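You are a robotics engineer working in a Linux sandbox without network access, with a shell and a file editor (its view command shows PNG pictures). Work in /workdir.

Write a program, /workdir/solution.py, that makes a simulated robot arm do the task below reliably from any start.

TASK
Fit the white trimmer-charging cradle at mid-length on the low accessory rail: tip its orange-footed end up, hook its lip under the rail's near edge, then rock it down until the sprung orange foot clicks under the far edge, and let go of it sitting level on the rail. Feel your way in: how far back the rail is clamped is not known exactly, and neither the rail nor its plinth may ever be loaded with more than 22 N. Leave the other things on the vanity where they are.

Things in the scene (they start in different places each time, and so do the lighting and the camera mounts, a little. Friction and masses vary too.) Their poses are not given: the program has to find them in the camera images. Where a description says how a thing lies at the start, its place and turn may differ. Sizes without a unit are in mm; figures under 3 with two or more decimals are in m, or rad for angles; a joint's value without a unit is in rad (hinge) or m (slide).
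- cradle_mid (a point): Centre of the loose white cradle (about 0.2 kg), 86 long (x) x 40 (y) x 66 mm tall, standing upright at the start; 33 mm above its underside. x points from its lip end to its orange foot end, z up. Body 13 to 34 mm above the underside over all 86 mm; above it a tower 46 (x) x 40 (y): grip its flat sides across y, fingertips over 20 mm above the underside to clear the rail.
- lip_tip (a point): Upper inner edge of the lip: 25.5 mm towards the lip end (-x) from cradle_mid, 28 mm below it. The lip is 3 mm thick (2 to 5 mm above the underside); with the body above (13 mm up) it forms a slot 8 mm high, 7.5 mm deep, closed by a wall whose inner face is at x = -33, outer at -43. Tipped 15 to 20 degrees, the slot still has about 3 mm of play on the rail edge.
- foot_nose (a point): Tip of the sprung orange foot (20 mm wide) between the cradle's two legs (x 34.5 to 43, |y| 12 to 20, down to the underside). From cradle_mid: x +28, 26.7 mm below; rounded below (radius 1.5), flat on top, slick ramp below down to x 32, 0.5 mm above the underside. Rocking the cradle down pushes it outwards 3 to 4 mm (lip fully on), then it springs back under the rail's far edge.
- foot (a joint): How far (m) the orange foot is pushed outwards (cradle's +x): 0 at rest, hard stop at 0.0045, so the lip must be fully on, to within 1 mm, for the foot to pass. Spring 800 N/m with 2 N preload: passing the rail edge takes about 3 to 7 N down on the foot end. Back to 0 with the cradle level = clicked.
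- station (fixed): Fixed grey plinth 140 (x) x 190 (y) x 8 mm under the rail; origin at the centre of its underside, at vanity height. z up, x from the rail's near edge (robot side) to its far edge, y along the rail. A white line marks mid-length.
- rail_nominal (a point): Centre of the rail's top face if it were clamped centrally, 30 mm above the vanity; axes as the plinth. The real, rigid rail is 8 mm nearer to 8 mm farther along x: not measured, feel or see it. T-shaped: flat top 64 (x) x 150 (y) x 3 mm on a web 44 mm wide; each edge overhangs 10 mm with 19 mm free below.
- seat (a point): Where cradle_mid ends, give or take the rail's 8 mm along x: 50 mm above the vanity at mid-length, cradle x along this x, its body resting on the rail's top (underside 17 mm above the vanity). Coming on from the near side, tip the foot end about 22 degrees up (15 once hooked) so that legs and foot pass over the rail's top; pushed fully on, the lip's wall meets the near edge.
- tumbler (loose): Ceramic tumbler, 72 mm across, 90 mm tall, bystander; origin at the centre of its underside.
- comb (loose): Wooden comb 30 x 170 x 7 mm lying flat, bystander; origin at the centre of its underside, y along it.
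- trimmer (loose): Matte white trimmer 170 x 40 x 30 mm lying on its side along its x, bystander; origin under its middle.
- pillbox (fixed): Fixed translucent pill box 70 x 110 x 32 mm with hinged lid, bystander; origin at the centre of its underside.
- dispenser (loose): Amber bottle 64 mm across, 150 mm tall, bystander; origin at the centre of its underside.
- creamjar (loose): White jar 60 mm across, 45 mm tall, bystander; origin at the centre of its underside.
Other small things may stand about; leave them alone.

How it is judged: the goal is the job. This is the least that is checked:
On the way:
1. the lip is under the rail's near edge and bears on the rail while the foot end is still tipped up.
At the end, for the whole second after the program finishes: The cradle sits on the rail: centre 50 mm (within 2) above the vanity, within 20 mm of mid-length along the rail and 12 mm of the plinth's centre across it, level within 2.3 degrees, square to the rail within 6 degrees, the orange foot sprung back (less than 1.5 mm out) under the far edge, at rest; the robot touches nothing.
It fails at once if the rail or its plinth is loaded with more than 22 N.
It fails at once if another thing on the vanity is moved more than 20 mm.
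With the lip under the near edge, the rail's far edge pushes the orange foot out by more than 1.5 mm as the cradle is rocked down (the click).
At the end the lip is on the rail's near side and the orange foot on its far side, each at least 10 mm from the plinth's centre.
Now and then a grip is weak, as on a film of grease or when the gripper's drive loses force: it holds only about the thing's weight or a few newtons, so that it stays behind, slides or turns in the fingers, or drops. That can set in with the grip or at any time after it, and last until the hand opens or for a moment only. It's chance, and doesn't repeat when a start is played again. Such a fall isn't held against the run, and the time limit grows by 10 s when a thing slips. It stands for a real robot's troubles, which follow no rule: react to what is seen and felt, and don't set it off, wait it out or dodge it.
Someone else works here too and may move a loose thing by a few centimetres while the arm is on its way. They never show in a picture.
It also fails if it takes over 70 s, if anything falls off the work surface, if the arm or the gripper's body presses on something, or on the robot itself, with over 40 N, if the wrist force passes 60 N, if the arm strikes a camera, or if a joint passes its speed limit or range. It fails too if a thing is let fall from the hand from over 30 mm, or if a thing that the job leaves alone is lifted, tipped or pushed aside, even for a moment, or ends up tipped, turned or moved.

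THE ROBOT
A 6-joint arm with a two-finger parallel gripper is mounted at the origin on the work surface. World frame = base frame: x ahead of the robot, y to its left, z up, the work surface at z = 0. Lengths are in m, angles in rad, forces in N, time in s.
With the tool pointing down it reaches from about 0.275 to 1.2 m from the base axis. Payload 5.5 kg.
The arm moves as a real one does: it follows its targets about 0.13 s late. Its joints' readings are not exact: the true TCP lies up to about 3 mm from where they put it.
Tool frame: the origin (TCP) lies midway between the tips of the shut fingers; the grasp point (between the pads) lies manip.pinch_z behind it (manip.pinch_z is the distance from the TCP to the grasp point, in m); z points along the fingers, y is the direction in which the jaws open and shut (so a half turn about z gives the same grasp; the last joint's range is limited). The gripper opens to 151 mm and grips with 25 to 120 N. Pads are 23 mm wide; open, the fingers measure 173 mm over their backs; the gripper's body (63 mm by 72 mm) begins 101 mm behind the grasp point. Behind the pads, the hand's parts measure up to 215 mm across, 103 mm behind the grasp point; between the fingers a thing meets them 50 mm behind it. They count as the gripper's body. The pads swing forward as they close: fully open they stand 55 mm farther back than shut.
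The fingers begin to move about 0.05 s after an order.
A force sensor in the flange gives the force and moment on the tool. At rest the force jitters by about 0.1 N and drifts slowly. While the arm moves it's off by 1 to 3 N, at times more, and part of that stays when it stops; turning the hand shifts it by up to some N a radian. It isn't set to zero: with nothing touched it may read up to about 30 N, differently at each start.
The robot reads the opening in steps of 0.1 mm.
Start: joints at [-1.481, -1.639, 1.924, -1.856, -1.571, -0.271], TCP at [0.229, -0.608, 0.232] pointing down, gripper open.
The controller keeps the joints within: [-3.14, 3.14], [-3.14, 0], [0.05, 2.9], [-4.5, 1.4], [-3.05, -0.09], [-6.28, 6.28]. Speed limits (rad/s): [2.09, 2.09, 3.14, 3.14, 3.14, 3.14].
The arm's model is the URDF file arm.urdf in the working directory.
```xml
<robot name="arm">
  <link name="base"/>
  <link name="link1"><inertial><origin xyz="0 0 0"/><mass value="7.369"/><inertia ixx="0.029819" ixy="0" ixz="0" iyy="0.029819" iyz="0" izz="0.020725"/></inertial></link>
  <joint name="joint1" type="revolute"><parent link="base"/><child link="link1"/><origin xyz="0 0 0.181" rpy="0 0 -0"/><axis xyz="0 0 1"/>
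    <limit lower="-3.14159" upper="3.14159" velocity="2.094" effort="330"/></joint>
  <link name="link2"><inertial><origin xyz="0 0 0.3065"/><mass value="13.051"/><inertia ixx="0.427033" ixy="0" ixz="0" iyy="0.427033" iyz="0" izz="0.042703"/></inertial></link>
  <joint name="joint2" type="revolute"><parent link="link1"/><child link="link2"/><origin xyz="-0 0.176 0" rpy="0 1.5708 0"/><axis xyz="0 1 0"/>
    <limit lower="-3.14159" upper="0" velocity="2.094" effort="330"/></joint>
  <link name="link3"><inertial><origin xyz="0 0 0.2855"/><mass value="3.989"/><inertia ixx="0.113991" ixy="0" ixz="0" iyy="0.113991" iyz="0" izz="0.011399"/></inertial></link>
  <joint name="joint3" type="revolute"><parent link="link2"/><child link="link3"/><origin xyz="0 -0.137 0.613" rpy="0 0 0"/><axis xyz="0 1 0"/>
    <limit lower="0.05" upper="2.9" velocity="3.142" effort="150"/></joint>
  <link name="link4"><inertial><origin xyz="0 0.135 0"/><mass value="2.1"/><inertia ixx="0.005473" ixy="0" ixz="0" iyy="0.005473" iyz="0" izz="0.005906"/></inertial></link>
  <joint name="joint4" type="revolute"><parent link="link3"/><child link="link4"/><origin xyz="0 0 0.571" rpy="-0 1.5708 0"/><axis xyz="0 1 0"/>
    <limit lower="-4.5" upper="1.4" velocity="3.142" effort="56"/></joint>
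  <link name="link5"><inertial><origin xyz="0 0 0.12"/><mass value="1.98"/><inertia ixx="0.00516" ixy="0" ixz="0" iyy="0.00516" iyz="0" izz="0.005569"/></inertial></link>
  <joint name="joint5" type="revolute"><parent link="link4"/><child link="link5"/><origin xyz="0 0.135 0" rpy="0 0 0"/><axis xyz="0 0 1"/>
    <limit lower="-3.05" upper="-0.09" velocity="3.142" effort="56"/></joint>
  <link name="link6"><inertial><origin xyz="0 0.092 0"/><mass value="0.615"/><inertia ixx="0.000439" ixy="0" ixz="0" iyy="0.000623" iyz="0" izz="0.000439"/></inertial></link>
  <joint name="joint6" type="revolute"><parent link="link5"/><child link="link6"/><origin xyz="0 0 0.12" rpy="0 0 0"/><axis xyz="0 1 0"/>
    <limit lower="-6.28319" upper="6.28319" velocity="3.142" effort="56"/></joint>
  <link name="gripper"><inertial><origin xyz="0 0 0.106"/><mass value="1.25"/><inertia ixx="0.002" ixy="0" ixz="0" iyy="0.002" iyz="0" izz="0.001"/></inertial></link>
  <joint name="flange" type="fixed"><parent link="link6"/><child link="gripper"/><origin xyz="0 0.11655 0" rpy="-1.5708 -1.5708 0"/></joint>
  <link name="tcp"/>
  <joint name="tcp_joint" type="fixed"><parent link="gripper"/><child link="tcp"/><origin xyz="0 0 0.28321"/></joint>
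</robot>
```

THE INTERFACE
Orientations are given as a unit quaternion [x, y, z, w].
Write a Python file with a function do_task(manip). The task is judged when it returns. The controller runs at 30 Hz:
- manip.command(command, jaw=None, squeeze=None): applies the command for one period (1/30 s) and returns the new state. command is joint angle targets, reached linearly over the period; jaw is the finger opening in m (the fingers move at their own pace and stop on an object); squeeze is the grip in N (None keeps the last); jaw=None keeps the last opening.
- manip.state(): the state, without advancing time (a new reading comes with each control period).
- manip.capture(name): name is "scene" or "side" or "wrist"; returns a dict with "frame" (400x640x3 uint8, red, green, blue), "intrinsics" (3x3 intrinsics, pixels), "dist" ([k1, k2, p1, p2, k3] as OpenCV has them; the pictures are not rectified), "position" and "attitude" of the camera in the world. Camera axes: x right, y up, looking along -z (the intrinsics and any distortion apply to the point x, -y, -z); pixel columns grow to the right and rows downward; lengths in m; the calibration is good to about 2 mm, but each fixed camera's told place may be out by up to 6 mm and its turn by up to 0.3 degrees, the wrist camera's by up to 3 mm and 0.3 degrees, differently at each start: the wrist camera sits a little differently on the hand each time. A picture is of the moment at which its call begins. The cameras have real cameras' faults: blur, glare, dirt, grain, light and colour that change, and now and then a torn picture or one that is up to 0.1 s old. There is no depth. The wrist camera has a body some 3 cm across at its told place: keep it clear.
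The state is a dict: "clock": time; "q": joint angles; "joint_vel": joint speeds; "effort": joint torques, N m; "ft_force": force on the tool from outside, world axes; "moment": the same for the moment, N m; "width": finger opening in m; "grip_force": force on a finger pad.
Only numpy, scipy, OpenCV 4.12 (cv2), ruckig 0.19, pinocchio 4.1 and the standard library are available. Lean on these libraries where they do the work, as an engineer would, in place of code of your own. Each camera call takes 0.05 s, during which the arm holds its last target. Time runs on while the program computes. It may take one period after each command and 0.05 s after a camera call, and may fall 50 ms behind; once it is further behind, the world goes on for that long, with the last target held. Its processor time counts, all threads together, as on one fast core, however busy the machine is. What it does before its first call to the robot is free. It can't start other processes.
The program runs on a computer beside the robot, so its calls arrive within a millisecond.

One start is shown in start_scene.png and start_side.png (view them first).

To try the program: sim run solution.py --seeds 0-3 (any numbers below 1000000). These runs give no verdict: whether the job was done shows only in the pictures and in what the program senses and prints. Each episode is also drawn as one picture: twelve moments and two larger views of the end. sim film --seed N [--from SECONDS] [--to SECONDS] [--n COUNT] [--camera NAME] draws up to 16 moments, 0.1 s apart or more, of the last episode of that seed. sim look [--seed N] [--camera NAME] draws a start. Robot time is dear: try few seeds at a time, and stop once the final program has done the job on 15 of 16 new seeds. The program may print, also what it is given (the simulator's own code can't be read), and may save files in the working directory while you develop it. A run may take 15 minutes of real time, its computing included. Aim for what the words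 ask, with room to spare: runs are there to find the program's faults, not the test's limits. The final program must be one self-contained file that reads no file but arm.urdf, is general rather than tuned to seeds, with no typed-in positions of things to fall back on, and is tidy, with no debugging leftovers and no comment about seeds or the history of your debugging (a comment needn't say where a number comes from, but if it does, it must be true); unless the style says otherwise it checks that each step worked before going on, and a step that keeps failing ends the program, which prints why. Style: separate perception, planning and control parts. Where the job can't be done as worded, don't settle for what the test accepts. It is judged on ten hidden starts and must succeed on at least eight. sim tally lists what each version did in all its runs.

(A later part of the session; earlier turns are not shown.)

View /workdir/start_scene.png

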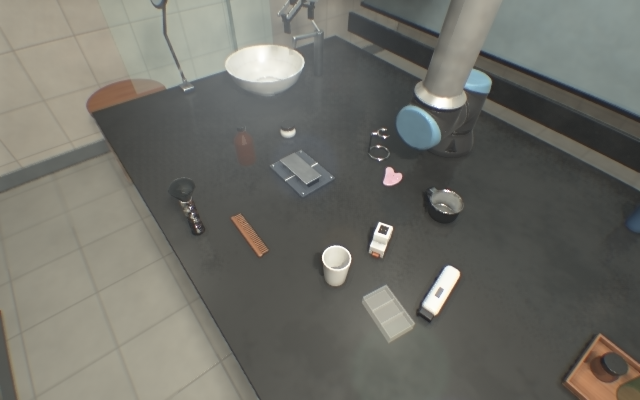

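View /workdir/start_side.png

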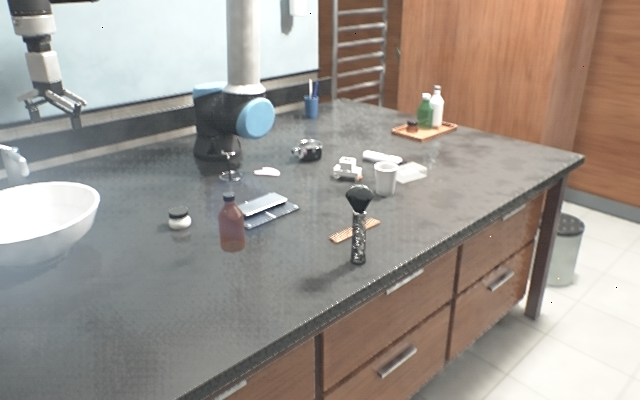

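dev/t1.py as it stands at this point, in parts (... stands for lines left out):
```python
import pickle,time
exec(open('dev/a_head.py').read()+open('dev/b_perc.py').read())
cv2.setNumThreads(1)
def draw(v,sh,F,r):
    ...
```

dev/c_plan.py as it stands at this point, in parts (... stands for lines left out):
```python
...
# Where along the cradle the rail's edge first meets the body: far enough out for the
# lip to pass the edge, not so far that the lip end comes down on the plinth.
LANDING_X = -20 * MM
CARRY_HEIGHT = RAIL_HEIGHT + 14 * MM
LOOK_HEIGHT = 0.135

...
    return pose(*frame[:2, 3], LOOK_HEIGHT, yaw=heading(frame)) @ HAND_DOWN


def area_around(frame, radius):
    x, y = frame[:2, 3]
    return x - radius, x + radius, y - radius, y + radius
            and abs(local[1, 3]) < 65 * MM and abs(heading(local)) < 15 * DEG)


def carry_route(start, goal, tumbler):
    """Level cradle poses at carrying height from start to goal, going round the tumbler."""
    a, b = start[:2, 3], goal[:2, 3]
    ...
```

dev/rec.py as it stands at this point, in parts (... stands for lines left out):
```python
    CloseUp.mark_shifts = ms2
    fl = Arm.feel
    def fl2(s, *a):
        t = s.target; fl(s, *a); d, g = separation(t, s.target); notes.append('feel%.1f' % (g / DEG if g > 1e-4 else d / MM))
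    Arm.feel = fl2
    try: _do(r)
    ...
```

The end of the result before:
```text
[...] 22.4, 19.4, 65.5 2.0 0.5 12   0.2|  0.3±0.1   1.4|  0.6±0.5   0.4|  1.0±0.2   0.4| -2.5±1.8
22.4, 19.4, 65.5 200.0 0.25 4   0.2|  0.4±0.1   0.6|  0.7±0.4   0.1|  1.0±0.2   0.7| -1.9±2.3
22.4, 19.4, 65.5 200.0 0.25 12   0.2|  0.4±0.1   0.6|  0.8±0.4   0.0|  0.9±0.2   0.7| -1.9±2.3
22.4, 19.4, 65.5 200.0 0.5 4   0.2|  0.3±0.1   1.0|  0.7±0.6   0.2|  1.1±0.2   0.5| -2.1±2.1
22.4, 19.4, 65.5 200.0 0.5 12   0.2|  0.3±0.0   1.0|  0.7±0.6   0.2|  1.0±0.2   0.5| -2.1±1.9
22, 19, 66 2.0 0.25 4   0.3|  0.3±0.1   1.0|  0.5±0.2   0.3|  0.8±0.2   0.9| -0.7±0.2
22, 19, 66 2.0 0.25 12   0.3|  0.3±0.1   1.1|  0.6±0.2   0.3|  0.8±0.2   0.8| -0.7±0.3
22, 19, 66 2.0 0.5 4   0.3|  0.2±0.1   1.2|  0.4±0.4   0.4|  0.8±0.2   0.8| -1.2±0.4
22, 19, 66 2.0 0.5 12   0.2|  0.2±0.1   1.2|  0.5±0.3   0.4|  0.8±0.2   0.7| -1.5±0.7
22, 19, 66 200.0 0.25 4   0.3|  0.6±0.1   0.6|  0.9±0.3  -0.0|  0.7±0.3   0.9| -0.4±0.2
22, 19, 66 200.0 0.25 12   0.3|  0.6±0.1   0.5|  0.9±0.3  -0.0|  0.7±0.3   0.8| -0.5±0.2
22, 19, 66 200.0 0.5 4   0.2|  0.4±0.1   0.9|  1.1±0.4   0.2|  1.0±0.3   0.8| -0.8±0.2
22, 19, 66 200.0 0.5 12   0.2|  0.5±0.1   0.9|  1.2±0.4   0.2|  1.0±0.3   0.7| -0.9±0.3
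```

```bash
cd /workdir; python3 - <<'E'
s=open('dev/b_perc.py').read()
s=s.replace("    return Shape(loop(rectangle(23, 20, 66)) + socket,","    # The tower's top edges are rounded, so they show a little inside its outline.\n    return Shape(loop(rectangle(22, 19, 66)) + socket,")
i=s.index("    def locate(self")
s=s[:i]+'''    def locate(self, view, hand, expected, foot_may_be_out=False):
        """The pose of a cradle that has slid or turned between the jaws."""
        apparent = self._apparent(hand, expected)
        points = np.column_stack([self.marks, (0, 0), self.MARK_HEIGHTS])
        seen = points + np.outer(self.mark_shifts(view, hand, expected), (1, 0, 0))
        rows = view.project(transform(apparent, seen))[0][:, 1]
        fits = [fit(CRADLE, apparent @ pose(z=slide * MM), [view], (X, Y, Z, PITCH),
                    anchors=(points + [(0, 0, 0), (travel * MM, 0, 0)], rows))
                for slide in (0, -15, 10) for travel in ((0, 3) if foot_may_be_out else (0,))]
        found = max(fits, key=lambda sighting: sighting.support)
        if found.support < 0.35:
            raise StepFailed("the cradle's pose between the jaws cannot be made out")
        return hand @ relative(hand @ self.sight_error, found.frame)


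'''
open('dev/b_perc.py','w').write(s)
s=open('dev/e_job.py').read()
s=s.replace("foot_travel=0.0","foot_may_be_out=False").replace("foot_travel=FOOT_STROKE","foot_may_be_out=True").replace("measure_hold(foot_travel)","measure_hold(foot_may_be_out)")
s=s.replace("        view = self._unexpected(expected,","        travel = FOOT_STROKE / MM if foot_may_be_out else 0.0\n        view = self._unexpected(expected,").replace("1.4 + foot_travel / MM","1.4 + travel").replace("locate(view, hand, expected)","locate(view, hand, expected, foot_may_be_out)").replace("self.arm.hand, self.cradle)\n        self._report","self.arm.hand, self.cradle, foot_may_be_out=True)\n        self._report")
s=s.replace("        else:\n            self.measure_hold()","        else:\n            self.measure_hold(foot_may_be_out=rests_on_near_edge(self.cradle, self.rail))")
open('dev/e_job.py','w').write(s)
E
bash dev/build.sh; sim run dev/run.py --seeds 30-35 | grep -v drawn
```

```text
seed 30: ran (33.53 s, 0.95 s of it while the program computed)
  peaks (forces smoothed over 0.04 s; joint_speed as a share of its limit): {'wrist_N': 6.1, 'joint_speed': 0.56}
  printed:
    Done: the cradle sits level on the rail and its foot has sprung back.
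    data/r154.pkl R0.83 C0.68 T[0.73 0.17] R0.81 R0.80 C0.81 T[0.73 0.17]  (-0.2 0.1) (-0.2 0.1) (0.0 0.1) feel6.3 (-0.3 0.1) feel12.6 feel1.9 (0.1 0.2) (-0.1 3.2) feel2.5 feel3.1 (-1.5 -1.2)
seed 31: ran (34.31 s, 0.91 s of it while the program computed)
  peaks (forces smoothed over 0.04 s; joint_speed as a share of its limit): {'wrist_N': 6.06, 'joint_speed': 0.55}; upsets: ['cradle was moved 18 mm at 5.8 s']
  printed:
    Done: the cradle sits level on the rail and its foot has sprung back.
    data/r9228.pkl R0.82 C0.61 T[0.73 0.16] R0.77 R0.77 C0.77 C0.81 T[0.73 0.16] edge(35.4,-17.0) (0.0 0.2) (0.0 0.1) (0.4 0.2) feel5.7 (0.3 0.2) feel12.8 feel1.9 (0.3 0.2) (0.2 3.5) feel3.0 feel3.5 (-0.8 -0.6)
seed 32: ran (44.39 s, 0.96 s of it while the program computed)
  peaks (forces smoothed over 0.04 s; joint_speed as a share of its limit): {'wrist_N': 16.55, 'joint_speed': 0.55}
  printed:
    11.7 s: the cradle slipped 15 mm and 0 degrees
    Done: the cradle sits level on the rail and its foot has sprung back.
    data/r3533.pkl R0.81 C0.67 T[0.7  0.16] R0.80 R0.80 C0.78 T[0.69 0.16] edge(-7.4,-17.0) (6.5 2.0) (6.5 2.0) (6.5 1.9) (6.5 1.9) feel43.0 C0.75 T[0.69 0.16] edge(-7.0,-17.0) (0.0 0.0) edge(-7.0,-17.0) (0.1 -0.2) (0.1 0.1) (0.2 0.1) feel6.2 (0.1 0.2) feel12.3 feel1.9 (0.2 0.2) (0.1 3.1) feel3.0 feel3.0 (-1.3 -0.8)
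seed 33: ran (43.75 s, 1.02 s of it while the program computed)
  peaks (forces smoothed over 0.04 s; joint_speed as a share of its limit): {'wrist_N': 8.01, 'joint_speed': 0.55}; upsets: ['cradle was moved 18 mm at 5.3 s']
  printed:
    10.7 s: the cradle slipped 7 mm and 0 degrees
    Done: the cradle sits level on the rail and its foot has sprung back.
    data/r5342.pkl R0.81 C0.58 T[0.75 0.16] R0.77 R0.76 C0.82 T[0.75 0.17] edge(0.6,-17.0) (2.9 1.0) (2.8 1.0) (2.9 1.0) (2.9 1.0) feel44.0 C0.78 T[0.75 0.17] edge(0.5,-17.0) (0.0 0.0) edge(0.5,-17.0) (0.0 0.0) (-0.2 -0.2) (0.1 0.0) feel5.3 (0.0 0.1) feel12.8 feel1.9 (0.0 0.0) (-0.1 2.8) feel3.8 feel3.4 (-0.8 -1.0)
seed 34: ran (33.62 s, 0.94 s of it while the program computed)
  peaks (forces smoothed over 0.04 s; joint_speed as a share of its limit): {'wrist_N': 6.38, 'joint_speed': 0.55}
  printed:
    16.0 s: the cradle slipped 2 mm and 2 degrees; allowing for it
    Done: the cradle sits level on the rail and its foot has sprung back.
    data/r2834.pkl R0.80 C0.67 T[0.74 0.22] R0.85 R0.85 C0.80 T[0.74 0.22] edge(14.4,-17.0) (0.0 -0.1) (0.0 0.1) (1.0 -2.1) (1.1 -2.0) (1.1 -1.9) (1.1 -1.9) feel7.8 (0.0 0.0) feel12.3 feel2.0 (-0.1 -0.4) (-0.2 2.9) feel2.3 feel2.8 (-1.6 -1.0)
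seed 35: ran (33.39 s, 1.02 s of it while the program computed)
  peaks (forces smoothed over 0.04 s; joint_speed as a share of its limit): {'wrist_N': 5.95, 'joint_speed': 0.56}; upsets: ['cradle was moved 22 mm at 5.5 s']
  printed:
    Done: the cradle sits level on the rail and its foot has sprung back.
    data/r6511.pkl R0.76 C0.73 T[0.73 0.25] R0.62 R0.63 C0.71 C0.66 T[0.73 0.24]  (0.4 -0.2) (0.0 -0.1) (-0.7 -0.2) feel6.5 (-0.2 -0.1) feel11.6 feel1.8 (-0.5 -0.2) (0.0 3.0) feel2.2 feel3.3 (0.0 -1.6)
6 run
```

```bash
cd /workdir; python3 dev/shots.py r3533 r6511; python3 dev/plot.py grasp r3533 r2834 r6511 r154
```

View /workdir/m2.png

View /workdir/m.png

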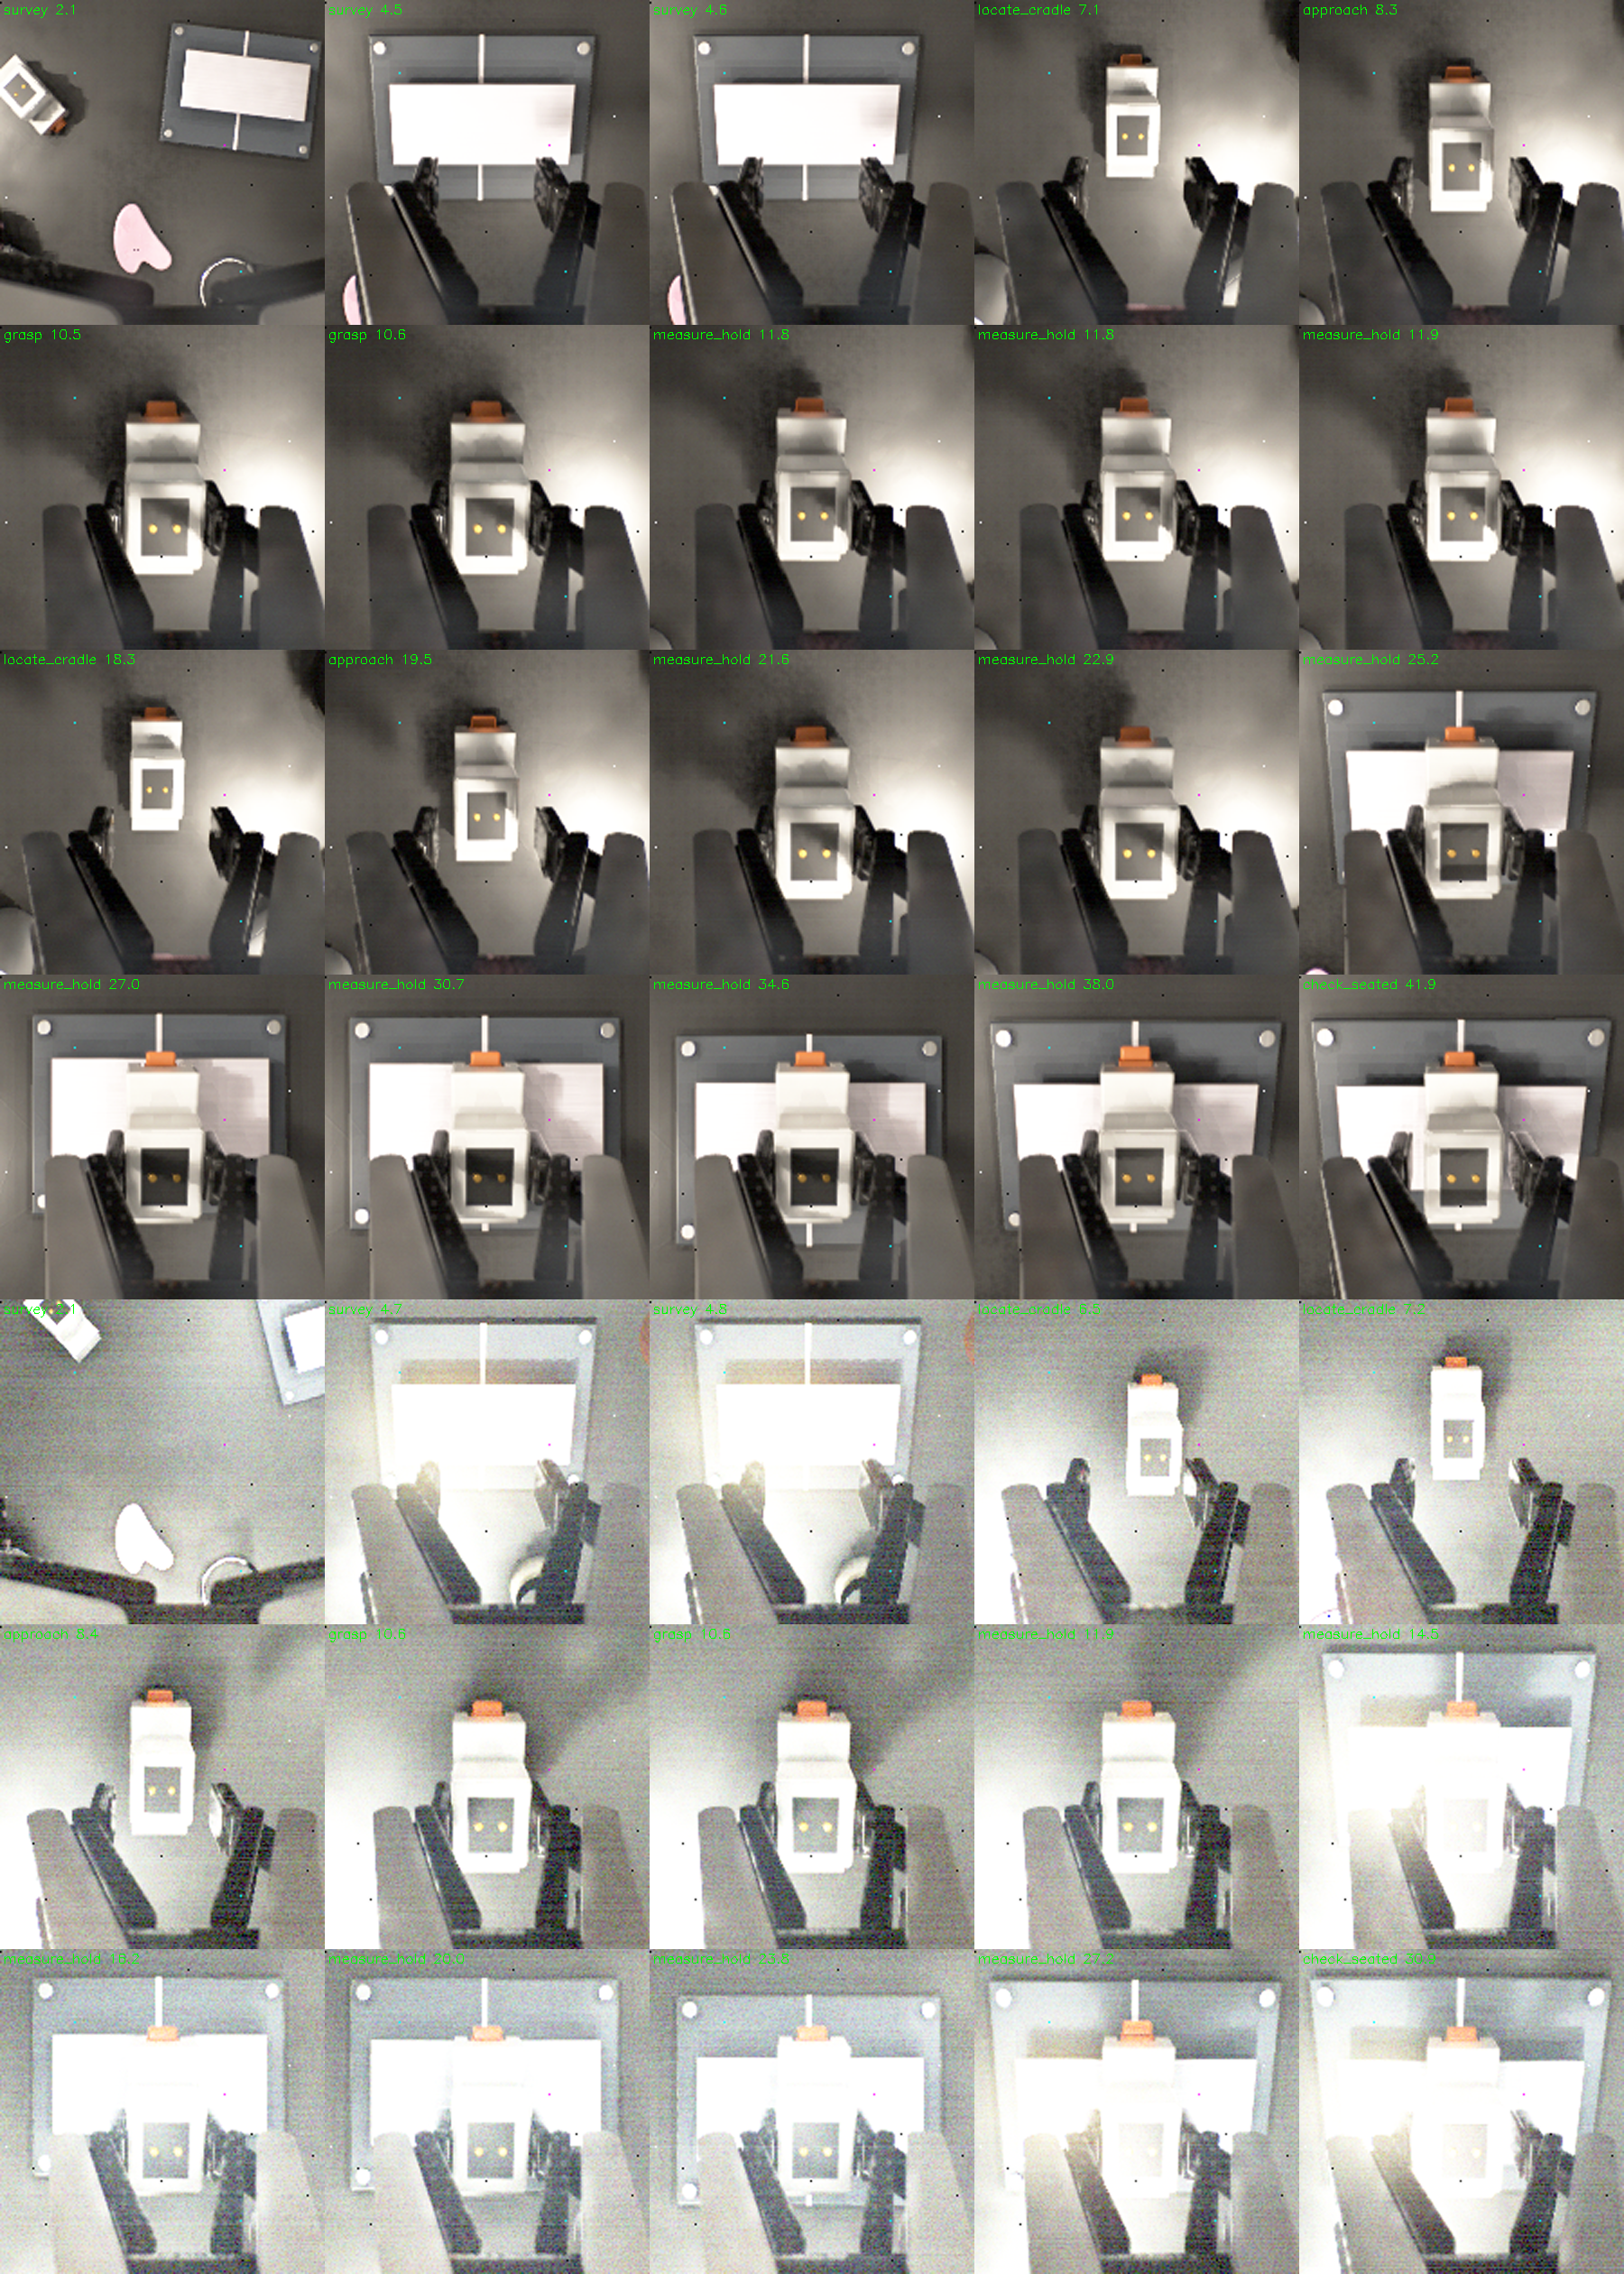

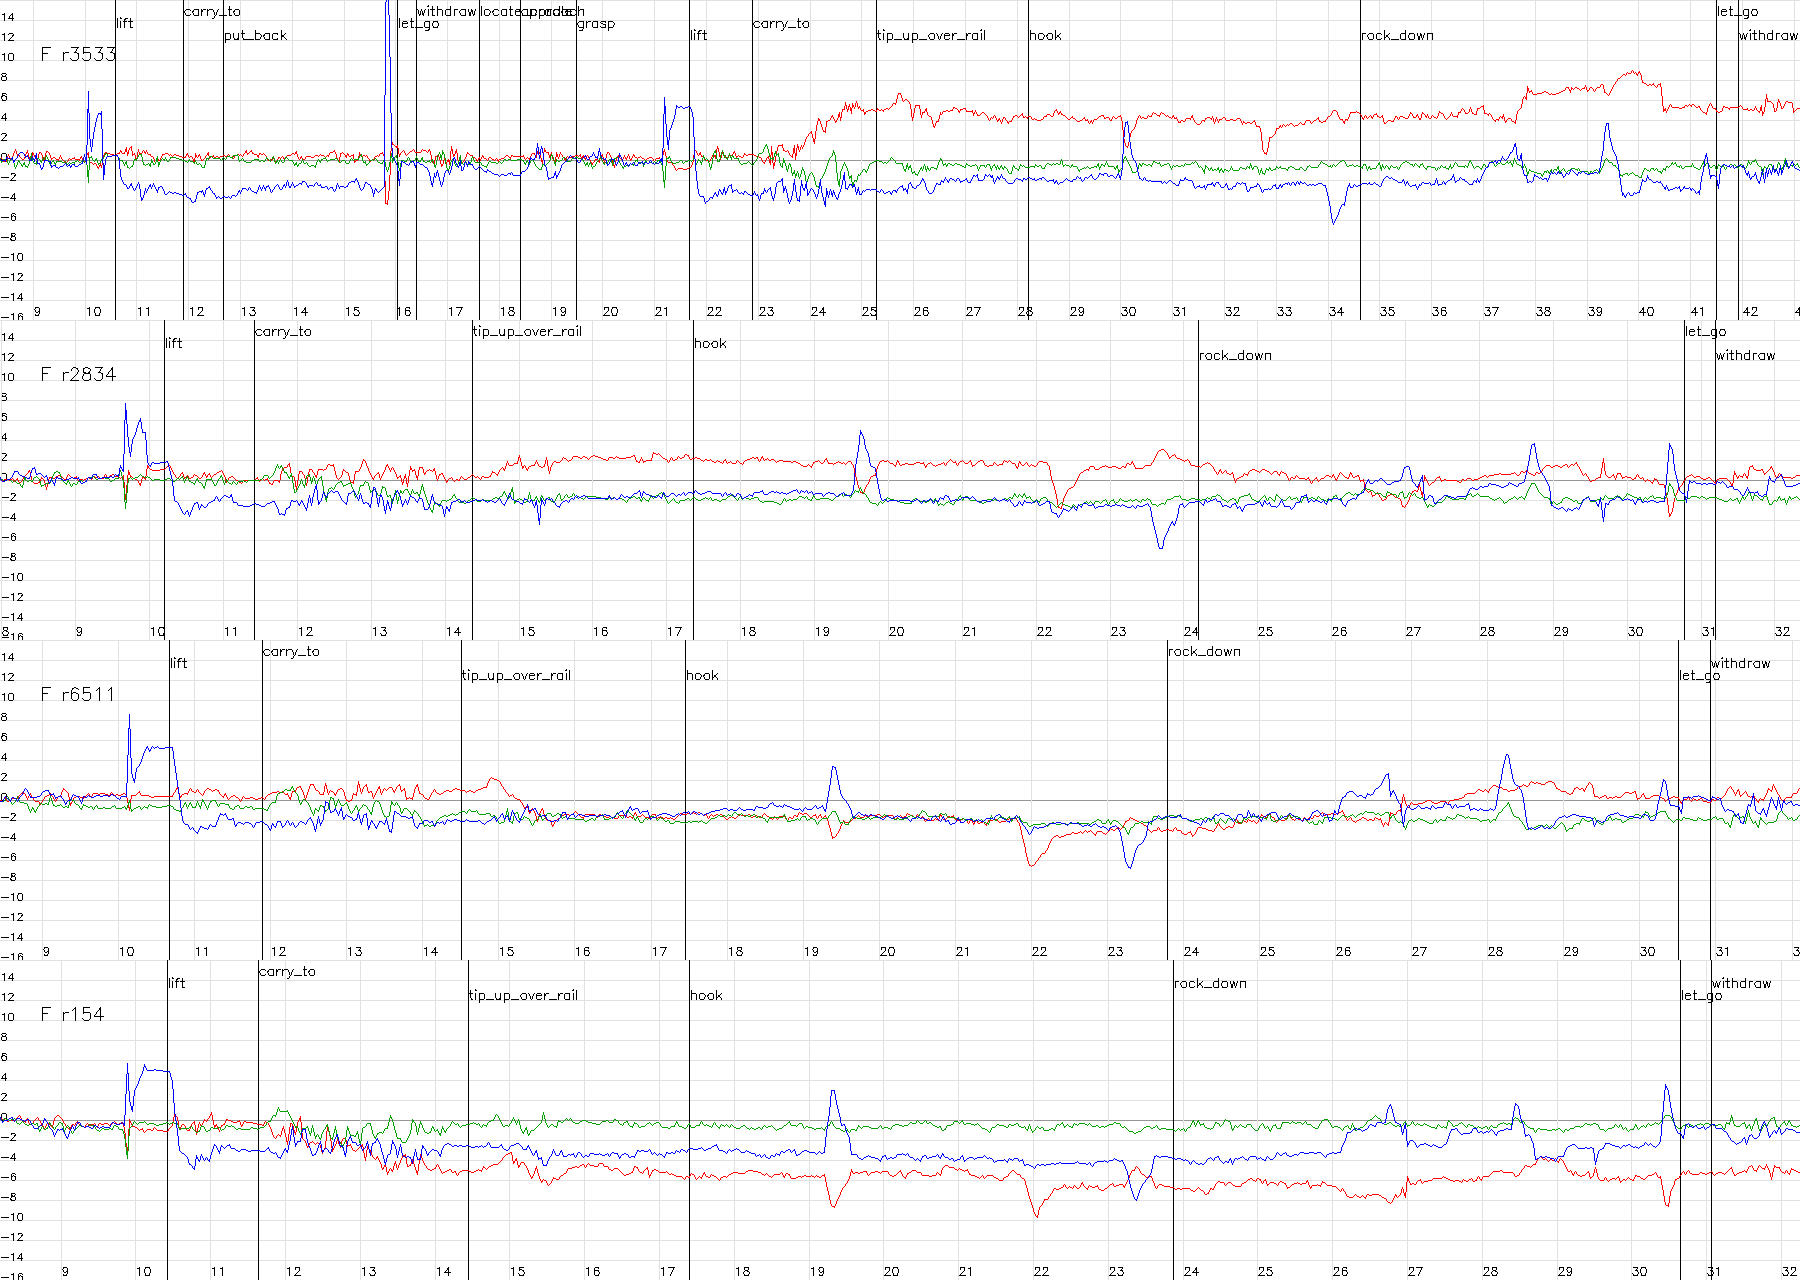

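```bash
cd /workdir; python3 - <<'E'
def cut(s,a,b,new):
    i=s.index(a);j=s.index(b,i) if b else len(s);return s[:i]+new+s[j:]
def rep(s,a,b):
    assert a in s,a;return s.replace(a,b)
s=open('dev/b_perc.py').read()
s=cut(s,"        xs = np.arange(-25, 25","        xs = np.arange(30, 85",'''        xs = np.arange(-25, 25, 0.1) * MM
        left, between, right = (
            -ndimage.gaussian_laplace(self._tint(view, frame, xs, (y - 1, y, y + 1),
                                                 self.MARK_HEIGHTS[0]), 18, truncate=6) * 18 ** 2
            for y in (-6, 0, 6))
        spots = np.minimum(left, right) - np.maximum(between, 0)
        if spots.max() > 5:
            pins = xs[np.argmax((left + right) * (spots > spots.max() * 0.7))]
''')
s=cut(s,'''        """How far towards the foot end''',"    def locate",'''        """How far towards the foot end pins and foot appear from where this pose puts them."""
        return self._read(view, self._apparent(hand, cradle)) - self.marks

''')
s=cut(s,"        seen = points + np.outer","        found = max(fits",'''        shifts = self.mark_shifts(view, hand, expected)
        seen = ~np.isnan(shifts)
        marks = transform(apparent, points + np.outer(shifts, (1, 0, 0)))
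        rows = view.project(marks[seen])[0][:, 1]
        fits = [fit(CRADLE, apparent @ pose(z=slide * MM), [view], (X, Y, Z, PITCH),
                    anchors=((points + [(0, 0, 0), (travel * MM, 0, 0)])[seen], rows))
                for slide in (0, -15, 10) for travel in ((0, 3) if foot_may_be_out else (0,))]
''')
open('dev/b_perc.py','w').write(s)

s=open('dev/c_plan.py').read()
s=rep(s,"CARRY_HEIGHT = RAIL_HEIGHT + 14 * MM","# High enough to clear the rail even if the cradle slides down to the fingertips.\nCARRY_HEIGHT = RAIL_HEIGHT + 38 * MM")
s=rep(s,"def area_around",'''def second_look_pose(frame):
    """Hand pose for another angle on a thing, which moves glare off it and gives depth."""
    return look_pose(frame) @ pose(-0.11, 0.04, -0.06)


def area_around''')
open('dev/c_plan.py','w').write(s)

s=open('dev/d_ctrl.py').read()
s=cut(s,"    def feel(self","        free = self.rest(5) @",'''    def feel(self, path, direction):
        """Run through the poses until something resists along the direction. Returns if it did."""
''')
s=cut(s,"                    return\n        raise StepFailed(f\"did not","    def nudge",'''                    return True
        return False

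    def feel_along(self, direction, distance, speed):
        return self.feel(straight_path(self.target, direction * distance, speed), direction)

''')
s=cut(s,"        joints = self.kinematics.inverse(goal","        path = []",'''        distance, angle = separation(self.target, goal)
        joints = self.kinematics.inverse(goal, self.q, unwind=angle > 45 * DEG) - self.q
        offset = goal[:3, 3] - self.target[:3, 3]
        cruise = max(distance / speed, 0.1 * angle / speed,
                     np.max(np.abs(joints) / (0.55 * self.kinematics.model.velocityLimit)))
''')
open('dev/d_ctrl.py','w').write(s)

s=open('dev/a_head.py').read()
s=rep(s,"def pose(",'''def require(condition, failure):
    if not condition:
        raise StepFailed(failure)


def pose(''')
open('dev/a_head.py','w').write(s)
E
cat > dev/e_job.py <<'E'
# ----------------------------------------------------------------------- job

class Job:
    """The steps of the task, their checks, and what is known about the scene."""

    ATTEMPTS = 5
    LAST_START = 60.0

    def __init__(self, manip):
        self.manip = manip
        self.arm = Arm(manip)
        self.rail = None
        self.tumbler = None
        self.cradle = None        # where the cradle was last known to be, out of the hand
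        self.parking = None       # where it first stood: a free place to put it down
        self.hold = None          # the hand in the cradle's frame, from grasp to release
        self.close_up = None
        self.drift = np.zeros(3)  # of the force reading, per radian of rocking down
        self.at_rail = False      # whether it is between the jaws where the rail would catch it

    def run(self):
        self.survey()
        try:
            for _ in range(self.ATTEMPTS):
                require(self.arm.state["clock"] < self.LAST_START, "no time for another attempt")
                if self.attempt():
                    return
            raise StepFailed(f"{self.ATTEMPTS} attempts failed")
        finally:
            self.withdraw()

    def attempt(self):
        """Take the cradle from wherever it is, fit it and let go. Returns whether it is home."""
        try:
            if not self.at_rail:
                self.withdraw()
                self.locate_cradle()
                self.approach()
            self.grasp()
            self.mount()
        except StepFailed as failure:
            self._report(failure)
        try:
            self.let_go()
            return self.at_rail and self.check_seated()
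        except StepFailed as failure:
            self._report(failure)
            self.at_rail = False
            return False

    def _report(self, message):
        print(f"{self.arm.state['clock']:.1f} s: {message}")

    def _view(self, camera="wrist"):
        return View(self.manip.capture(camera))

    def _held_cradle(self):
        return self.arm.target @ np.linalg.inv(self.hold)

    def survey(self):
        """Find the cradle and the tumbler roughly, and the rail precisely."""
        for vantage in survey_poses():
            self.arm.move(vantage)
            views = [self._view(), self._view("scene")]
            rail, cradle = find_rail(views, WORK_AREA), find_standing_cradle(views, WORK_AREA)
            if min(rail.support, cradle.support) < MIN_SUPPORT:
                continue
            self.tumbler = find_tumbler(views, WORK_AREA)
            self.arm.open_jaws()
            rail = self.sight_rail(rail.frame)
            if rail.support > MIN_SUPPORT:
                self.rail = rail.frame
                self.cradle = foot_forward(cradle.frame, [self._view("side"), self._view(), *views])
                return
        raise StepFailed("could not find both the rail and the cradle")

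    def sight_rail(self, guess):
        sightings = []
        for vantage in (look_pose(guess), second_look_pose(guess)):
            self.arm.move(vantage)
            sightings += [find_rail([self._view()], area_around(guess, 0.11)) for _ in range(2)]
            if best(sightings).support > CLEAR_SUPPORT:
                break
        return best(sightings)

    def locate_cradle(self):
        """Bring the hand over the cradle, camera on the foot side, and measure its pose."""
        for _ in range(4):
            self.arm.move(look_pose(self.cradle))
            view = self._view()
            self.cradle = foot_forward(self.sight_cradle(view), [view])
            distance, angle = separation(self.arm.target, look_pose(self.cradle))
            if (distance < 30 * MM and angle < 15 * DEG
                    and orange_at_foot(self.cradle, view) > MIN_ORANGE):
                tumbler = find_tumbler([self._view("scene"), view], WORK_AREA)
                self.tumbler = self.tumbler if tumbler is None else tumbler
                return
        raise StepFailed("could not get a clear look at the cradle and its foot")

    def sight_cradle(self, view):
        """The cradle's pose, either way round, from this view and more if they are needed."""
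        area, above = area_around(self.cradle, 0.12), self.arm.target
        found = find_standing_cradle([view], area)
        may_lean = self.parking is not None and overlaps_station(self.cradle, self.rail)
        if may_lean or found.support < CLEAR_SUPPORT:
            self.arm.move(second_look_pose(self.cradle))
            views = [view, self._view()]
            found = (find_leaning_cradle(views, area) if may_lean
                     else best([found, find_standing_cradle(views[1:], area)]))
            if found.support < MIN_SUPPORT:
                found = find_standing_cradle([views[1], self._view("scene")], WORK_AREA)
            require(found.support > MIN_SUPPORT, "the cradle is not to be seen upright")
            self.arm.move(above, settle=1)
        return found.frame

    def approach(self):
        """Stop just above the tower and check that the cradle has not been moved meanwhile."""
        self.arm.move(self.cradle @ pose(z=50 * MM) @ GRASP, 0.2)
        for _ in range(2):
            view = self._view()
            seen = fit(CRADLE, self.cradle, [view])
            if seen.support > CLEAR_SUPPORT and separation(seen.frame, self.cradle)[0] < 4 * MM:
                self.cradle = seen.frame
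                return
        require(orange_at_foot(self.cradle, view, share=0.6) > MIN_ORANGE,
                "the cradle is no longer where it was seen")

    def grasp(self):
        """Take the cradle by its tower and measure the hold."""
        self.at_rail = False
        self.arm.move(self.cradle @ GRASP, 0.08, guarded=True, settle=4)
        self.arm.close_jaws()
        if self.close_up is None:
            view = max((self._view(), self._view()),
                       key=lambda view: fit(CRADLE, self.cradle, [view]).support)
            self.close_up = CloseUp(view, self.arm.hand, self.arm.hand @ np.linalg.inv(GRASP))
            self.parking = self.cradle
        self.hold = GRASP
        self.at_rail = rests_on_near_edge(self.cradle, self.rail)
        self.measure_hold(foot_may_be_out=self.at_rail)

    def contrary_view(self, cradle, pin_tolerance, parting_range):
        """None if the marks agree with the cradle's pose, else a picture in which they do not.

        One picture may be torn or old, so disagreement takes three.
        """
        contrary = None
        for _ in range(3):
            view = self._view()
            pins, foot = self.close_up.mark_shifts(view, self.arm.hand, cradle)
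            pins = np.nan_to_num(pins)  # in glare only the foot shows
            if abs(pins) < pin_tolerance and parting_range[0] < foot - pins < parting_range[1]:
                return None
            if not np.isnan(foot):
                contrary = view
        require(contrary is not None, "the cradle is not to be seen between the jaws")
        return contrary

    def measure_hold(self, foot_may_be_out=False):
        """Update the hold. Returns the distance and angle of the slip, if there was one."""
        hand, before = self.arm.hand, self.hold
        expected = hand @ np.linalg.inv(before)
        travel = FOOT_STROKE if foot_may_be_out else 0.0
        view = self.contrary_view(expected, 1.1 * MM, (-1.4 * MM, 1.4 * MM + travel))
        if view is None:
            return None
        self.hold = relative(self.close_up.locate(view, hand, expected, foot_may_be_out), hand)
        return separation(before, self.hold)

    def check_hold(self, allow_slip=False, foot_may_be_out=False):
        """Fail if the cradle has moved in the jaws, unless a slight slip may be allowed for."""
        slip = self.measure_hold(foot_may_be_out)
        if slip is not None:
            distance, angle = slip
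            message = f"the cradle slipped {distance / MM:.0f} mm and {angle / DEG:.0f} degrees"
            require(allow_slip and distance < 30 * MM and angle < 25 * DEG, message)
            self._report(f"{message}; allowing for it")

    def mount(self):
        if self.at_rail:
            self.tip_up_in_place()
        else:
            self.lift()
            self.carry_to(self.rail)
            self.tip_up_over_rail()
        self.rock_down(self.hook())

    def lift(self):
        if overlaps_station(self.cradle, self.rail, margin=0.0):
            require(not self.arm.feel_along(UP, 20 * MM, 10 * MM, force=self.arm.BLOCKED_FORCE),
                    "the cradle is caught under the rail")
        rise = max(0.0, CARRY_HEIGHT - self._held_cradle()[2, 3])
        self.arm.move(shifted(self.arm.target, rise * UP), 0.12)
        self.check_hold()

    def carry_to(self, goal):
        for waypoint in carry_route(self._held_cradle(), goal, self.tumbler):
            self.arm.move(waypoint @ self.hold, 0.18)

    def tip_up_over_rail(self):
        """Tip the cradle's foot end up and bring its body just over the near edge."""
        high, low = 32 * MM, 6 * MM
        tipped = tipped_on_edge(self.rail, HOOK_TILT, LANDING_X, high)
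        self.check_hold(allow_slip=True)
        level = self.arm.rest(4)
        self.arm.move(tipped @ self.hold, 0.05)
        self.drift = (level - self.arm.rest(4)) / HOOK_TILT
        self.check_hold(allow_slip=True)
        self.arm.move(tipped @ self.hold, 0.05, settle=1)
        self.arm.feel_along(-tipped[:3, 2], high - low, 12 * MM)
        self.at_rail = True

    def tip_up_in_place(self):
        """Tip up a cradle that was gripped afresh where it lay on the near edge."""
        edge_x, gap = near_edge_in_cradle(self._held_cradle(), self.rail)
        edge_x = min(edge_x + 3 * MM, LANDING_X)
        self.arm.nudge(0.8 * MM * UP)
        self.arm.move(tipped_on_edge(self.rail, HOOK_TILT, edge_x, gap + 1.5 * MM) @ self.hold,
                      0.015, guarded=True)
        self.measure_hold()

    def hook(self):
        """Feel the rail's edge into the slot. Returns the force reading without contact."""
        forward, _, upward = self._held_cradle()[:3, :3].T
        gap = near_edge_in_cradle(self._held_cradle(), self.rail)[1]
        require(self.arm.feel_along(-upward, max(gap, 0.0) + 6 * MM, 4 * MM),
                "did not feel the body land on the near edge")
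        self.arm.nudge(1.3 * MM * upward)
        free = self.arm.rest(3)
        self.check_hold()
        edge_x = near_edge_in_cradle(self._held_cradle(), self.rail)[0]
        require(self.arm.feel_along(forward, max(edge_x - SLOT_WALL_X, 0.0) + 6 * MM, 7 * MM),
                "did not feel the back of the slot meet the rail")
        self.arm.nudge(-0.3 * MM * forward)
        require(self.arm.feel_along(upward, 5 * MM, 3 * MM),
                "did not feel the lip bear under the rail")
        self.arm.nudge(-1.3 * MM * upward)
        self.check_hold()
        self.rail = rail_as_felt(self.rail, self._held_cradle())
        return free

    def rock_down(self, free):
        """Rock the foot on to the far edge, rest the body on the near edge, and rock it home."""
        last = 3 * DEG
        angle = max(DEG, lean(self._held_cradle()) - last)
        path = rocking_path(self._held_cradle(), self.hold, angle, 5 * DEG)
        self.arm.follow(path, (free, free + self.drift * angle))
        self.arm.rest(5)
        self.check_hold(foot_may_be_out=True)
        require(self.arm.feel_along(-UP, 6 * MM, 3 * MM),
                "did not feel the body come down on the near edge")
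        self.arm.nudge(0.6 * MM * UP)
        path = rocking_path(self._held_cradle(), self.hold, last + 4 * DEG, 2.5 * DEG)
        require(self.arm.feel(path, -UP), "did not feel the body come down on the far edge")

    def put_back(self):
        """Stand a badly held cradle where it first stood."""
        if np.linalg.norm((self._held_cradle() - self.parking)[:2, 3]) > 20 * MM:
            self.carry_to(self.parking)
        require(self.arm.feel_along(-UP, self._held_cradle()[2, 3] + 5 * MM, 15 * MM),
                "did not feel the vanity under the cradle")

    def let_go(self):
        """Open the jaws, once the cradle has something under it."""
        try:
            if self.arm.holding and self.aloft and not self.at_rail:
                self.put_back()
        finally:
            if self.hold is not None:
                self.cradle = self._held_cradle()
            self.hold, self.aloft = None, False
            self.arm.open_jaws()

    def check_seated(self):
        """Whether the released cradle is home; if not, find out how it lies.

        Both a raised foot end and a foot that is still pushed out part the two marks.
        """
        seat = tipped_on_edge(self.rail, 0.0, SLOT_WALL_X, 0.0)
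        view = self.contrary_view(seat, 4 * MM, (-2.5 * MM, 1.8 * MM))
        if view is None:
            return True
        self.cradle = self.close_up.locate(view, self.arm.hand, self.cradle, foot_may_be_out=True)
        self._report(f"the cradle is not home: it leans {lean(self.cradle) / DEG:.0f} degrees")
        return False

    def withdraw(self):
        rise = LOOK_HEIGHT - self.arm.target[2, 3]
        if rise > MM:
            self.arm.move(self.arm.target @ pose(z=-rise), 0.15, settle=4)


def do_task(manip):
    cv2.setNumThreads(1)
    try:
        Job(manip).run()
        print("Done: the cradle sits level on the rail and its foot has sprung back.")
    except StepFailed as failure:
        print(f"Stopped: {failure}.")
E
python3 - <<'E'
def cut(s,a,b,new):
    i=s.index(a);j=s.index(b,i) if b else len(s);return s[:i]+new+s[j:]
def rep(s,a,b):
    assert a in s,a;return s.replace(a,b)
s=open('dev/e_job.py').read()
s=rep(s,"        self.at_rail = False      # wh","        self.aloft = False        # whether it has been lifted since it was gripped\n        self.at_rail = False      # wh")
s=rep(s,"        rise = max(0.0, CARRY_HEIGHT","        self.aloft = True\n        rise = max(0.0, CARRY_HEIGHT")
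s=rep(s,"            require(not self.arm.feel_along(UP, 20 * MM, 10 * MM, force=self.arm.BLOCKED_FORCE),","            self.arm.nudge(MM * UP)\n            require(not self.arm.feel_along(UP, 20 * MM, 10 * MM),")
open('dev/e_job.py','w').write(s)
s=open('dev/d_ctrl.py').read()
s=rep(s,"        joints = self.kinematics.inverse(goal","        if max(distance, angle) < 1e-6:\n            self.rest(settle)\n            return\n        joints = self.kinematics.inverse(goal")
open('dev/d_ctrl.py','w').write(s)
s=open('dev/c_plan.py').read()
s=rep(s,"def carry_route",'''def rail_as_felt(rail, cradle):
    """The rail moved along its x so that its near edge is at the back of the cradle's slot."""
    wall = transform(relative(rail, cradle), np.array([SLOT_WALL_X, 0, SLOT_ROOF_Z - 4 * MM]))
    return rail @ pose(x=wall[0] + RAIL_WIDTH / 2)


def overlaps_station(cradle, rail, margin=60 * MM):
    """Whether the cradle's middle is over the plinth, or within the margin of it."""
    x, y = np.abs(relative(rail, cradle)[:2, 3])
    return x < 78 * MM + margin and y < 95 * MM + margin


def carry_route''')
open('dev/c_plan.py','w').write(s)
s=open('dev/e_job.py').read().replace("margin=0.0","margin=25 * MM");open('dev/e_job.py','w').write(s)
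s=open('dev/b_perc.py').read()
s=rep(s,"MIN_ORANGE =","CLEAR_SUPPORT = 0.55\nMIN_ORANGE =")
s=rep(s,"def propose(",'''def best(sightings):
    return max(sightings, key=lambda sighting: sighting.support)


def propose(''')
s=s.replace("max(found, key=lambda sighting: sighting.support)","best(found)").replace("max(fits, key=lambda sighting: sighting.support)","best(fits)")
s=cut(s,"def best_fit","def find_rail","")
s=cut(s,"    tops = [top @","def orange_at_foot",'''    guesses = [top @ pose(yaw=turn) @ tip
               for height in np.array([0, 8, 16, 24, 32]) * MM
               for top in propose(CRADLE, views[0], area, height, CRADLE_YAWS, 2)
               for turn in (0, np.pi / 2) for tip in leans]
    guesses.sort(key=lambda guess: -sum(support(CRADLE, guess, view, 2.5) for view in views))
    return best(fit(CRADLE, guess, views, range(6)) for guess in guesses[:10])


''')
s=rep(s,'''def orange_at_foot(frame, view):
    """How orange the picture is where the foot should be; 0 if that place is hidden."""
    points = np.array(list(itertools.product((44, 46), (-6, -2, 2, 6), (3, 7, 11)))) * MM''','''def orange_at_foot(frame, view, share=0.2):
    """The orangeness reached by a share of the place where the foot should be; 0 if hidden."""
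    points = np.array(list(itertools.product((45, 48), (-6, -2, 2, 6), (3, 6, 9)))) * MM''')
s=rep(s,"(red + 20), 80)","(red + 20), 100 * (1 - share))")
s=rep(s,'''        if found.support < 0.35:
            raise StepFailed("the cradle's pose between the jaws cannot be made out")''','''        require(found.support > 0.3, "the cradle's pose between the jaws cannot be made out")''')
s=rep(s,'''        if np.isnan(self.marks[1]):
            raise StepFailed("the foot is not to be seen beyond the jaws")''','''        require(not np.isnan(self.marks[1]), "the foot is not to be seen beyond the jaws")''')
open('dev/b_perc.py','w').write(s)
s=open('dev/rec.py').read()
s=s.replace("fl(s, *a); d, g","v = fl(s, *a); d, g").replace("d / MM))\n","d / MM) + ('' if v else '-')); return v\n")
open('dev/rec.py','w').write(s)
E
bash dev/build.sh; python3 dev/t2.py r6511 r2904 r3533 r9641
cat > dev/inject.sh <<'E'
# usage: seed tag delay_periods duration_periods jaw
cat dev/run.py > dev/run_$1.py; cat >> dev/run_$1.py <<P
_n=[0,False]
def fault(s,k):
    if _n[1] or (_n[0]==0 and s.tag!='$2'): return k
    _n[0]+=1
    if k.get('jaw') is not None: _n[1]=True; return k
    if _n[0]>$3+$4: _n[1]=True; return dict(k,jaw=.02)
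    if _n[0]==$3+$4 or _n[0]==$3+20: print('inject: grip',s.state()['grip_force'],s.state()['width'])
    return dict(k,jaw=$5) if _n[0]>$3 else k
P
sim run dev/run_$1.py --seeds $1; rm dev/run_$1.py
E
bash dev/inject.sh 40 rock_down 20 999 0.0400; bash dev/inject.sh 41 carry_to 45 8 0.043
```

```text
r6511 [ 0.4 50.1] [-0.  -0.   0.5]
  10.6 [ 1.2 -0.1] [-0.6 -0.5  1.7] [-0.4 -0.8  0.4] [-0.3 -0.9  0.4]
  11.9 [ 1.  -0.2] [-0.6 -1.6  0.3] [-0.6 -2.2  0.5] [-0.4 -0.8  0.3]
  14.5 [ nan -0.1] fail fail fail
  16.2 [-0.6 -0.2] [-0.5 -2.7 -0.6] [-0.2 -2.  -1.4] [-0.5 -2.7 -0.6]
  20.0 [-0.3 -0.1] [-0.4 -2.4 -0.6] [-0.3 -2.4 -0.8] [-0.2 -2.3 -0.9]
  23.8 [-0.9 -0.2] [-0.4 -3.7 -1.9] [-0.4 -2.6 -0.6] [-0.5 -2.7 -0.6]
  27.2 [nan  3.] fail fail fail
r2904 [ 0.5 50.5] [-0.  -1.2  1. ]
  10.4 [0. 0.] [-0.   0.2  0. ] [-0.   0.2  0. ] [-0.   0.2  0. ]
  11.6 [0.1 0.2] [ 0.2  0.6 -0.1] [ 0.4  0.8 -0.1] [ 0.2  0.5 -0. ]
  11.9 [0.1 0.2] [ 0.3  0.5 -0.1] [ 0.3  0.6 -0.1] [ 0.3  0.4 -0.1]
  21.9 [0.2 0. ] [-0.   0.3  0. ] [-0.   0.3 -0. ] [-0.   0.3 -0. ]
  21.9 [-0.1 -0.1] [0.  0.2 0. ] [-0.1  0.2 -0.1] [-0.   0.2 -0. ]
  23.1 [-0.1  0.2] [ 0.2  0.6 -0.1] [ 0.2  0.5 -0.1] [ 0.2  0.5 -0.1]
  27.1 [0.7 0.2] [0.1 0.4 0. ] [0.2 0.  0.1] [0.2 0.8 0.9]
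  27.3 [0.7 0.1] [0.1 0.9 1.1] [0.2 0.2 0.1] [ 0.  -0.2  0.2]
  29.1 [0.7 0.2] [0.3 0.9 0.1] [0.1 0.6 0.6] [0.2 0.8 0.2]
  29.3 [0.8 0.2] [0.3 0.9 0.2] [0.3 0.9 0.5] [0.2 1.2 1.2]
  32.4 [0.8 0.3] [0.4 1.1 0.7] [0.3 0.9 0.6] [0.4 1.1 0.7]
  36.8 [0.8 0.1] [0.2 0.7 0.1] [0.1 0.7 0.7] [0.1 0.7 0.7]
  40.4 [1.  3.6] [ 4.2  1.4 -2.1] [ 4.3 -0.4 -3.6] [ 4.4 -0.4 -3.9]
  40.7 [0.6 3.6] [ 4.2 -0.  -2.8] [ 4.2 -0.4 -3.7] [ 4.3 -1.3 -4.3]
r3533 [ 0.2 50.2] [-0.  -0.7 -0.1]
  10.6 [0. 0.] [0.  0.5 0.2] [-0.   0.5  0.3] [0.1 0.6 0.3]
  11.8 [6.5 2. ] [ -0.1 -15.    0.1] [ -0.1 -15.    0.1] [ -0.1 -15.1   0.2]
  11.8 [6.5 2. ] [ -0.  -14.8   0.2] [ -0.1 -15.    0.2] [ -0.  -14.9   0.2]
  11.9 [6.5 1.9] [ -0.1 -14.9   0.2] [ -0.3 -15.4   0.5] [ -0.2 -15.    0.3]
  21.6 [0.1 0. ] [0.1 0.6 0.1] [0.  0.4 0.2] [-0.   0.4  0.2]
  22.9 [ 0.1 -0.2] [-0.3 -0.1  0.2] [-0.3 -0.2  0.3] [-0.2  0.   0.1]
  25.2 [0.1 0.1] [-0.   0.1  0.1] [-0.1  0.1  0.1] [0.1 0.4 0.1]
  27.0 [0.1 0.1] [-0.  -0.4  0. ] [-0.1 -0.6  0. ] [ 0.  -0.3  0. ]
  30.7 [0.2 0.2] [-0.1 -0.8 -0.1] [ 0.1 -0.5 -0.1] [-0.1 -0.8 -0.1]
  34.6 [0.1 0.2] [-0.1 -0.5 -0.1] [ 0.2 -0.1 -0.2] [ 0.2 -0.1 -0.1]
  38.0 [0.  3.1] [ 3.8 -0.4 -3.4] [ 3.7 -0.4 -3.3] [ 3.7 -0.4 -3.4]
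r9641 [-0.4 49.3] [-0.   0.3  0.9]
  8.4 [0. 0.] [-0.1 -0.6 -0.1] [-0.1 -0.7 -0.2] [-0.1 -0.7 -0.3]
  9.5 [0.1 0.1] [ 0.1 -0.9 -0.5] [ 0.  -0.9 -0.4] [ 0.1 -0.9 -0.4]
  11.8 [ 0.  -0.3] [-0.7 -0.6  0.3] [-0.5 -0.4  0.3] [-0.4 -0.4  0.1]
  13.2 [ 0.2 -0.4] [-0.5 -0.2  0.5] [-0.5 -0.2  0.4] [-0.5 -0.3  0.3]
  25.7 [ 0.2 -0.3] [-0.4 -0.   0.5] [-0.4 -0.2  0.4] [-0.5  0.1  0.6]
  29.5 [0.  2.5] [ 2.7 -5.7 -4.6] [ 2.8 -5.2 -4.6] [ 2.6 -5.8 -4.6]
seed 40: ran (46.32 s, 0.97 s of it while the program computed)
  peaks (forces smoothed over 0.04 s; joint_speed as a share of its limit): {'wrist_N': 6.21, 'joint_speed': 0.55}
  printed:
    inject: grip 3.6827853630529717 0.04002
    28.1 s: the cradle slipped 3 mm and 6 degrees
    28.7 s: the cradle is not home: it leans 9 degrees
    Done: the cradle sits level on the rail and its foot has sprung back.
    data/r2751.pkl R0.82 C0.66 T[0.75 0.17] R0.81 R0.81 C0.76 T[0.75 0.17]  (0.0 0.0) (0.0 0.1) (0.0 -0.3) (0.1 0.0) feel26.0- edge(-20.0,6.0) feel5.0 (0.1 -0.2) edge(-20.0,2.3) feel13.0 feel1.8 (0.1 -0.2) (-6.6 -1.2) (-6.5 -1.2) (-6.5 -1.1) (-6.5 -1.1) (-11.8 -2.0) (-11.8 -2.1) (-11.8 -2.0) (-0.3 -0.1) edge(-31.8,-0.2) (0.1 0.8) edge(-31.8,-0.2) (0.2 0.7) edge(-28.8,1.3) feel0.9 (0.2 0.6) edge(-28.8,1.7) feel3.5 feel1.9 (0.2 0.6) (0.1 3.8) feel2.0 feel3.7 (-0.1 0.0)
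seed 40 drawn, picture: /workdir/pics/film_17_40.png
1 run
seed 41: ran (59.43 s, 2.85 s of it while the program computed)
  peaks (forces smoothed over 0.04 s; joint_speed as a share of its limit): {'wrist_N': 6.56, 'joint_speed': 0.57}; upsets: ['cradle was moved 15 mm at 5.8 s']
  printed:
    inject: grip 0.0 0.043056
    13.7 s: the cradle slipped out of the jaws
    33.9 s: the cradle slipped 4 mm and 5 degrees
    34.4 s: the cradle is not to be seen between the jaws
    Done: the cradle sits level on the rail and its foot has sprung back.
    data/r2757.pkl R0.82 C0.62 T[0.7  0.23] R0.79 R0.79 C0.84 T[0.7  0.23] edge(-0.8,-17.0) (0.0 0.0) (0.1 0.1) C0.60 L0.59 z-0.6 lean0.2 C0.82 L0.68 z1.6 lean0.6 T[0.7  0.23] edge(-11.3,-15.4) (-0.1 -0.5) (-0.2 -0.4) (-0.1 -0.4) (0.0 -0.5) feel26.0- edge(-20.0,6.0) feel4.3 (0.4 -4.6) (0.4 -4.7) (0.4 -4.7) (0.4 -4.7) (nan nan) (nan nan) (nan nan) C0.49 L0.57 z21.2 lean17.2 T[0.7  0.23] edge(-7.3,1.4) (0.6 -1.8) (0.6 -2.3) (0.6 -1.8) (0.6 -1.8) edge(-5.1,-1.7) (0.0 1.4) (0.0 1.4) (0.0 1.4) (0.0 1.4) edge(-21.7,2.4) feel1.5 (0.0 0.0) edge(-21.7,2.2) feel10.7 feel1.9 (0.0 -0.2) (-0.2 3.1) feel2.2 feel3.5 (-0.5 -0.3)
seed 41 drawn, picture: /workdir/pics/film_18_41.png
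1 run
```

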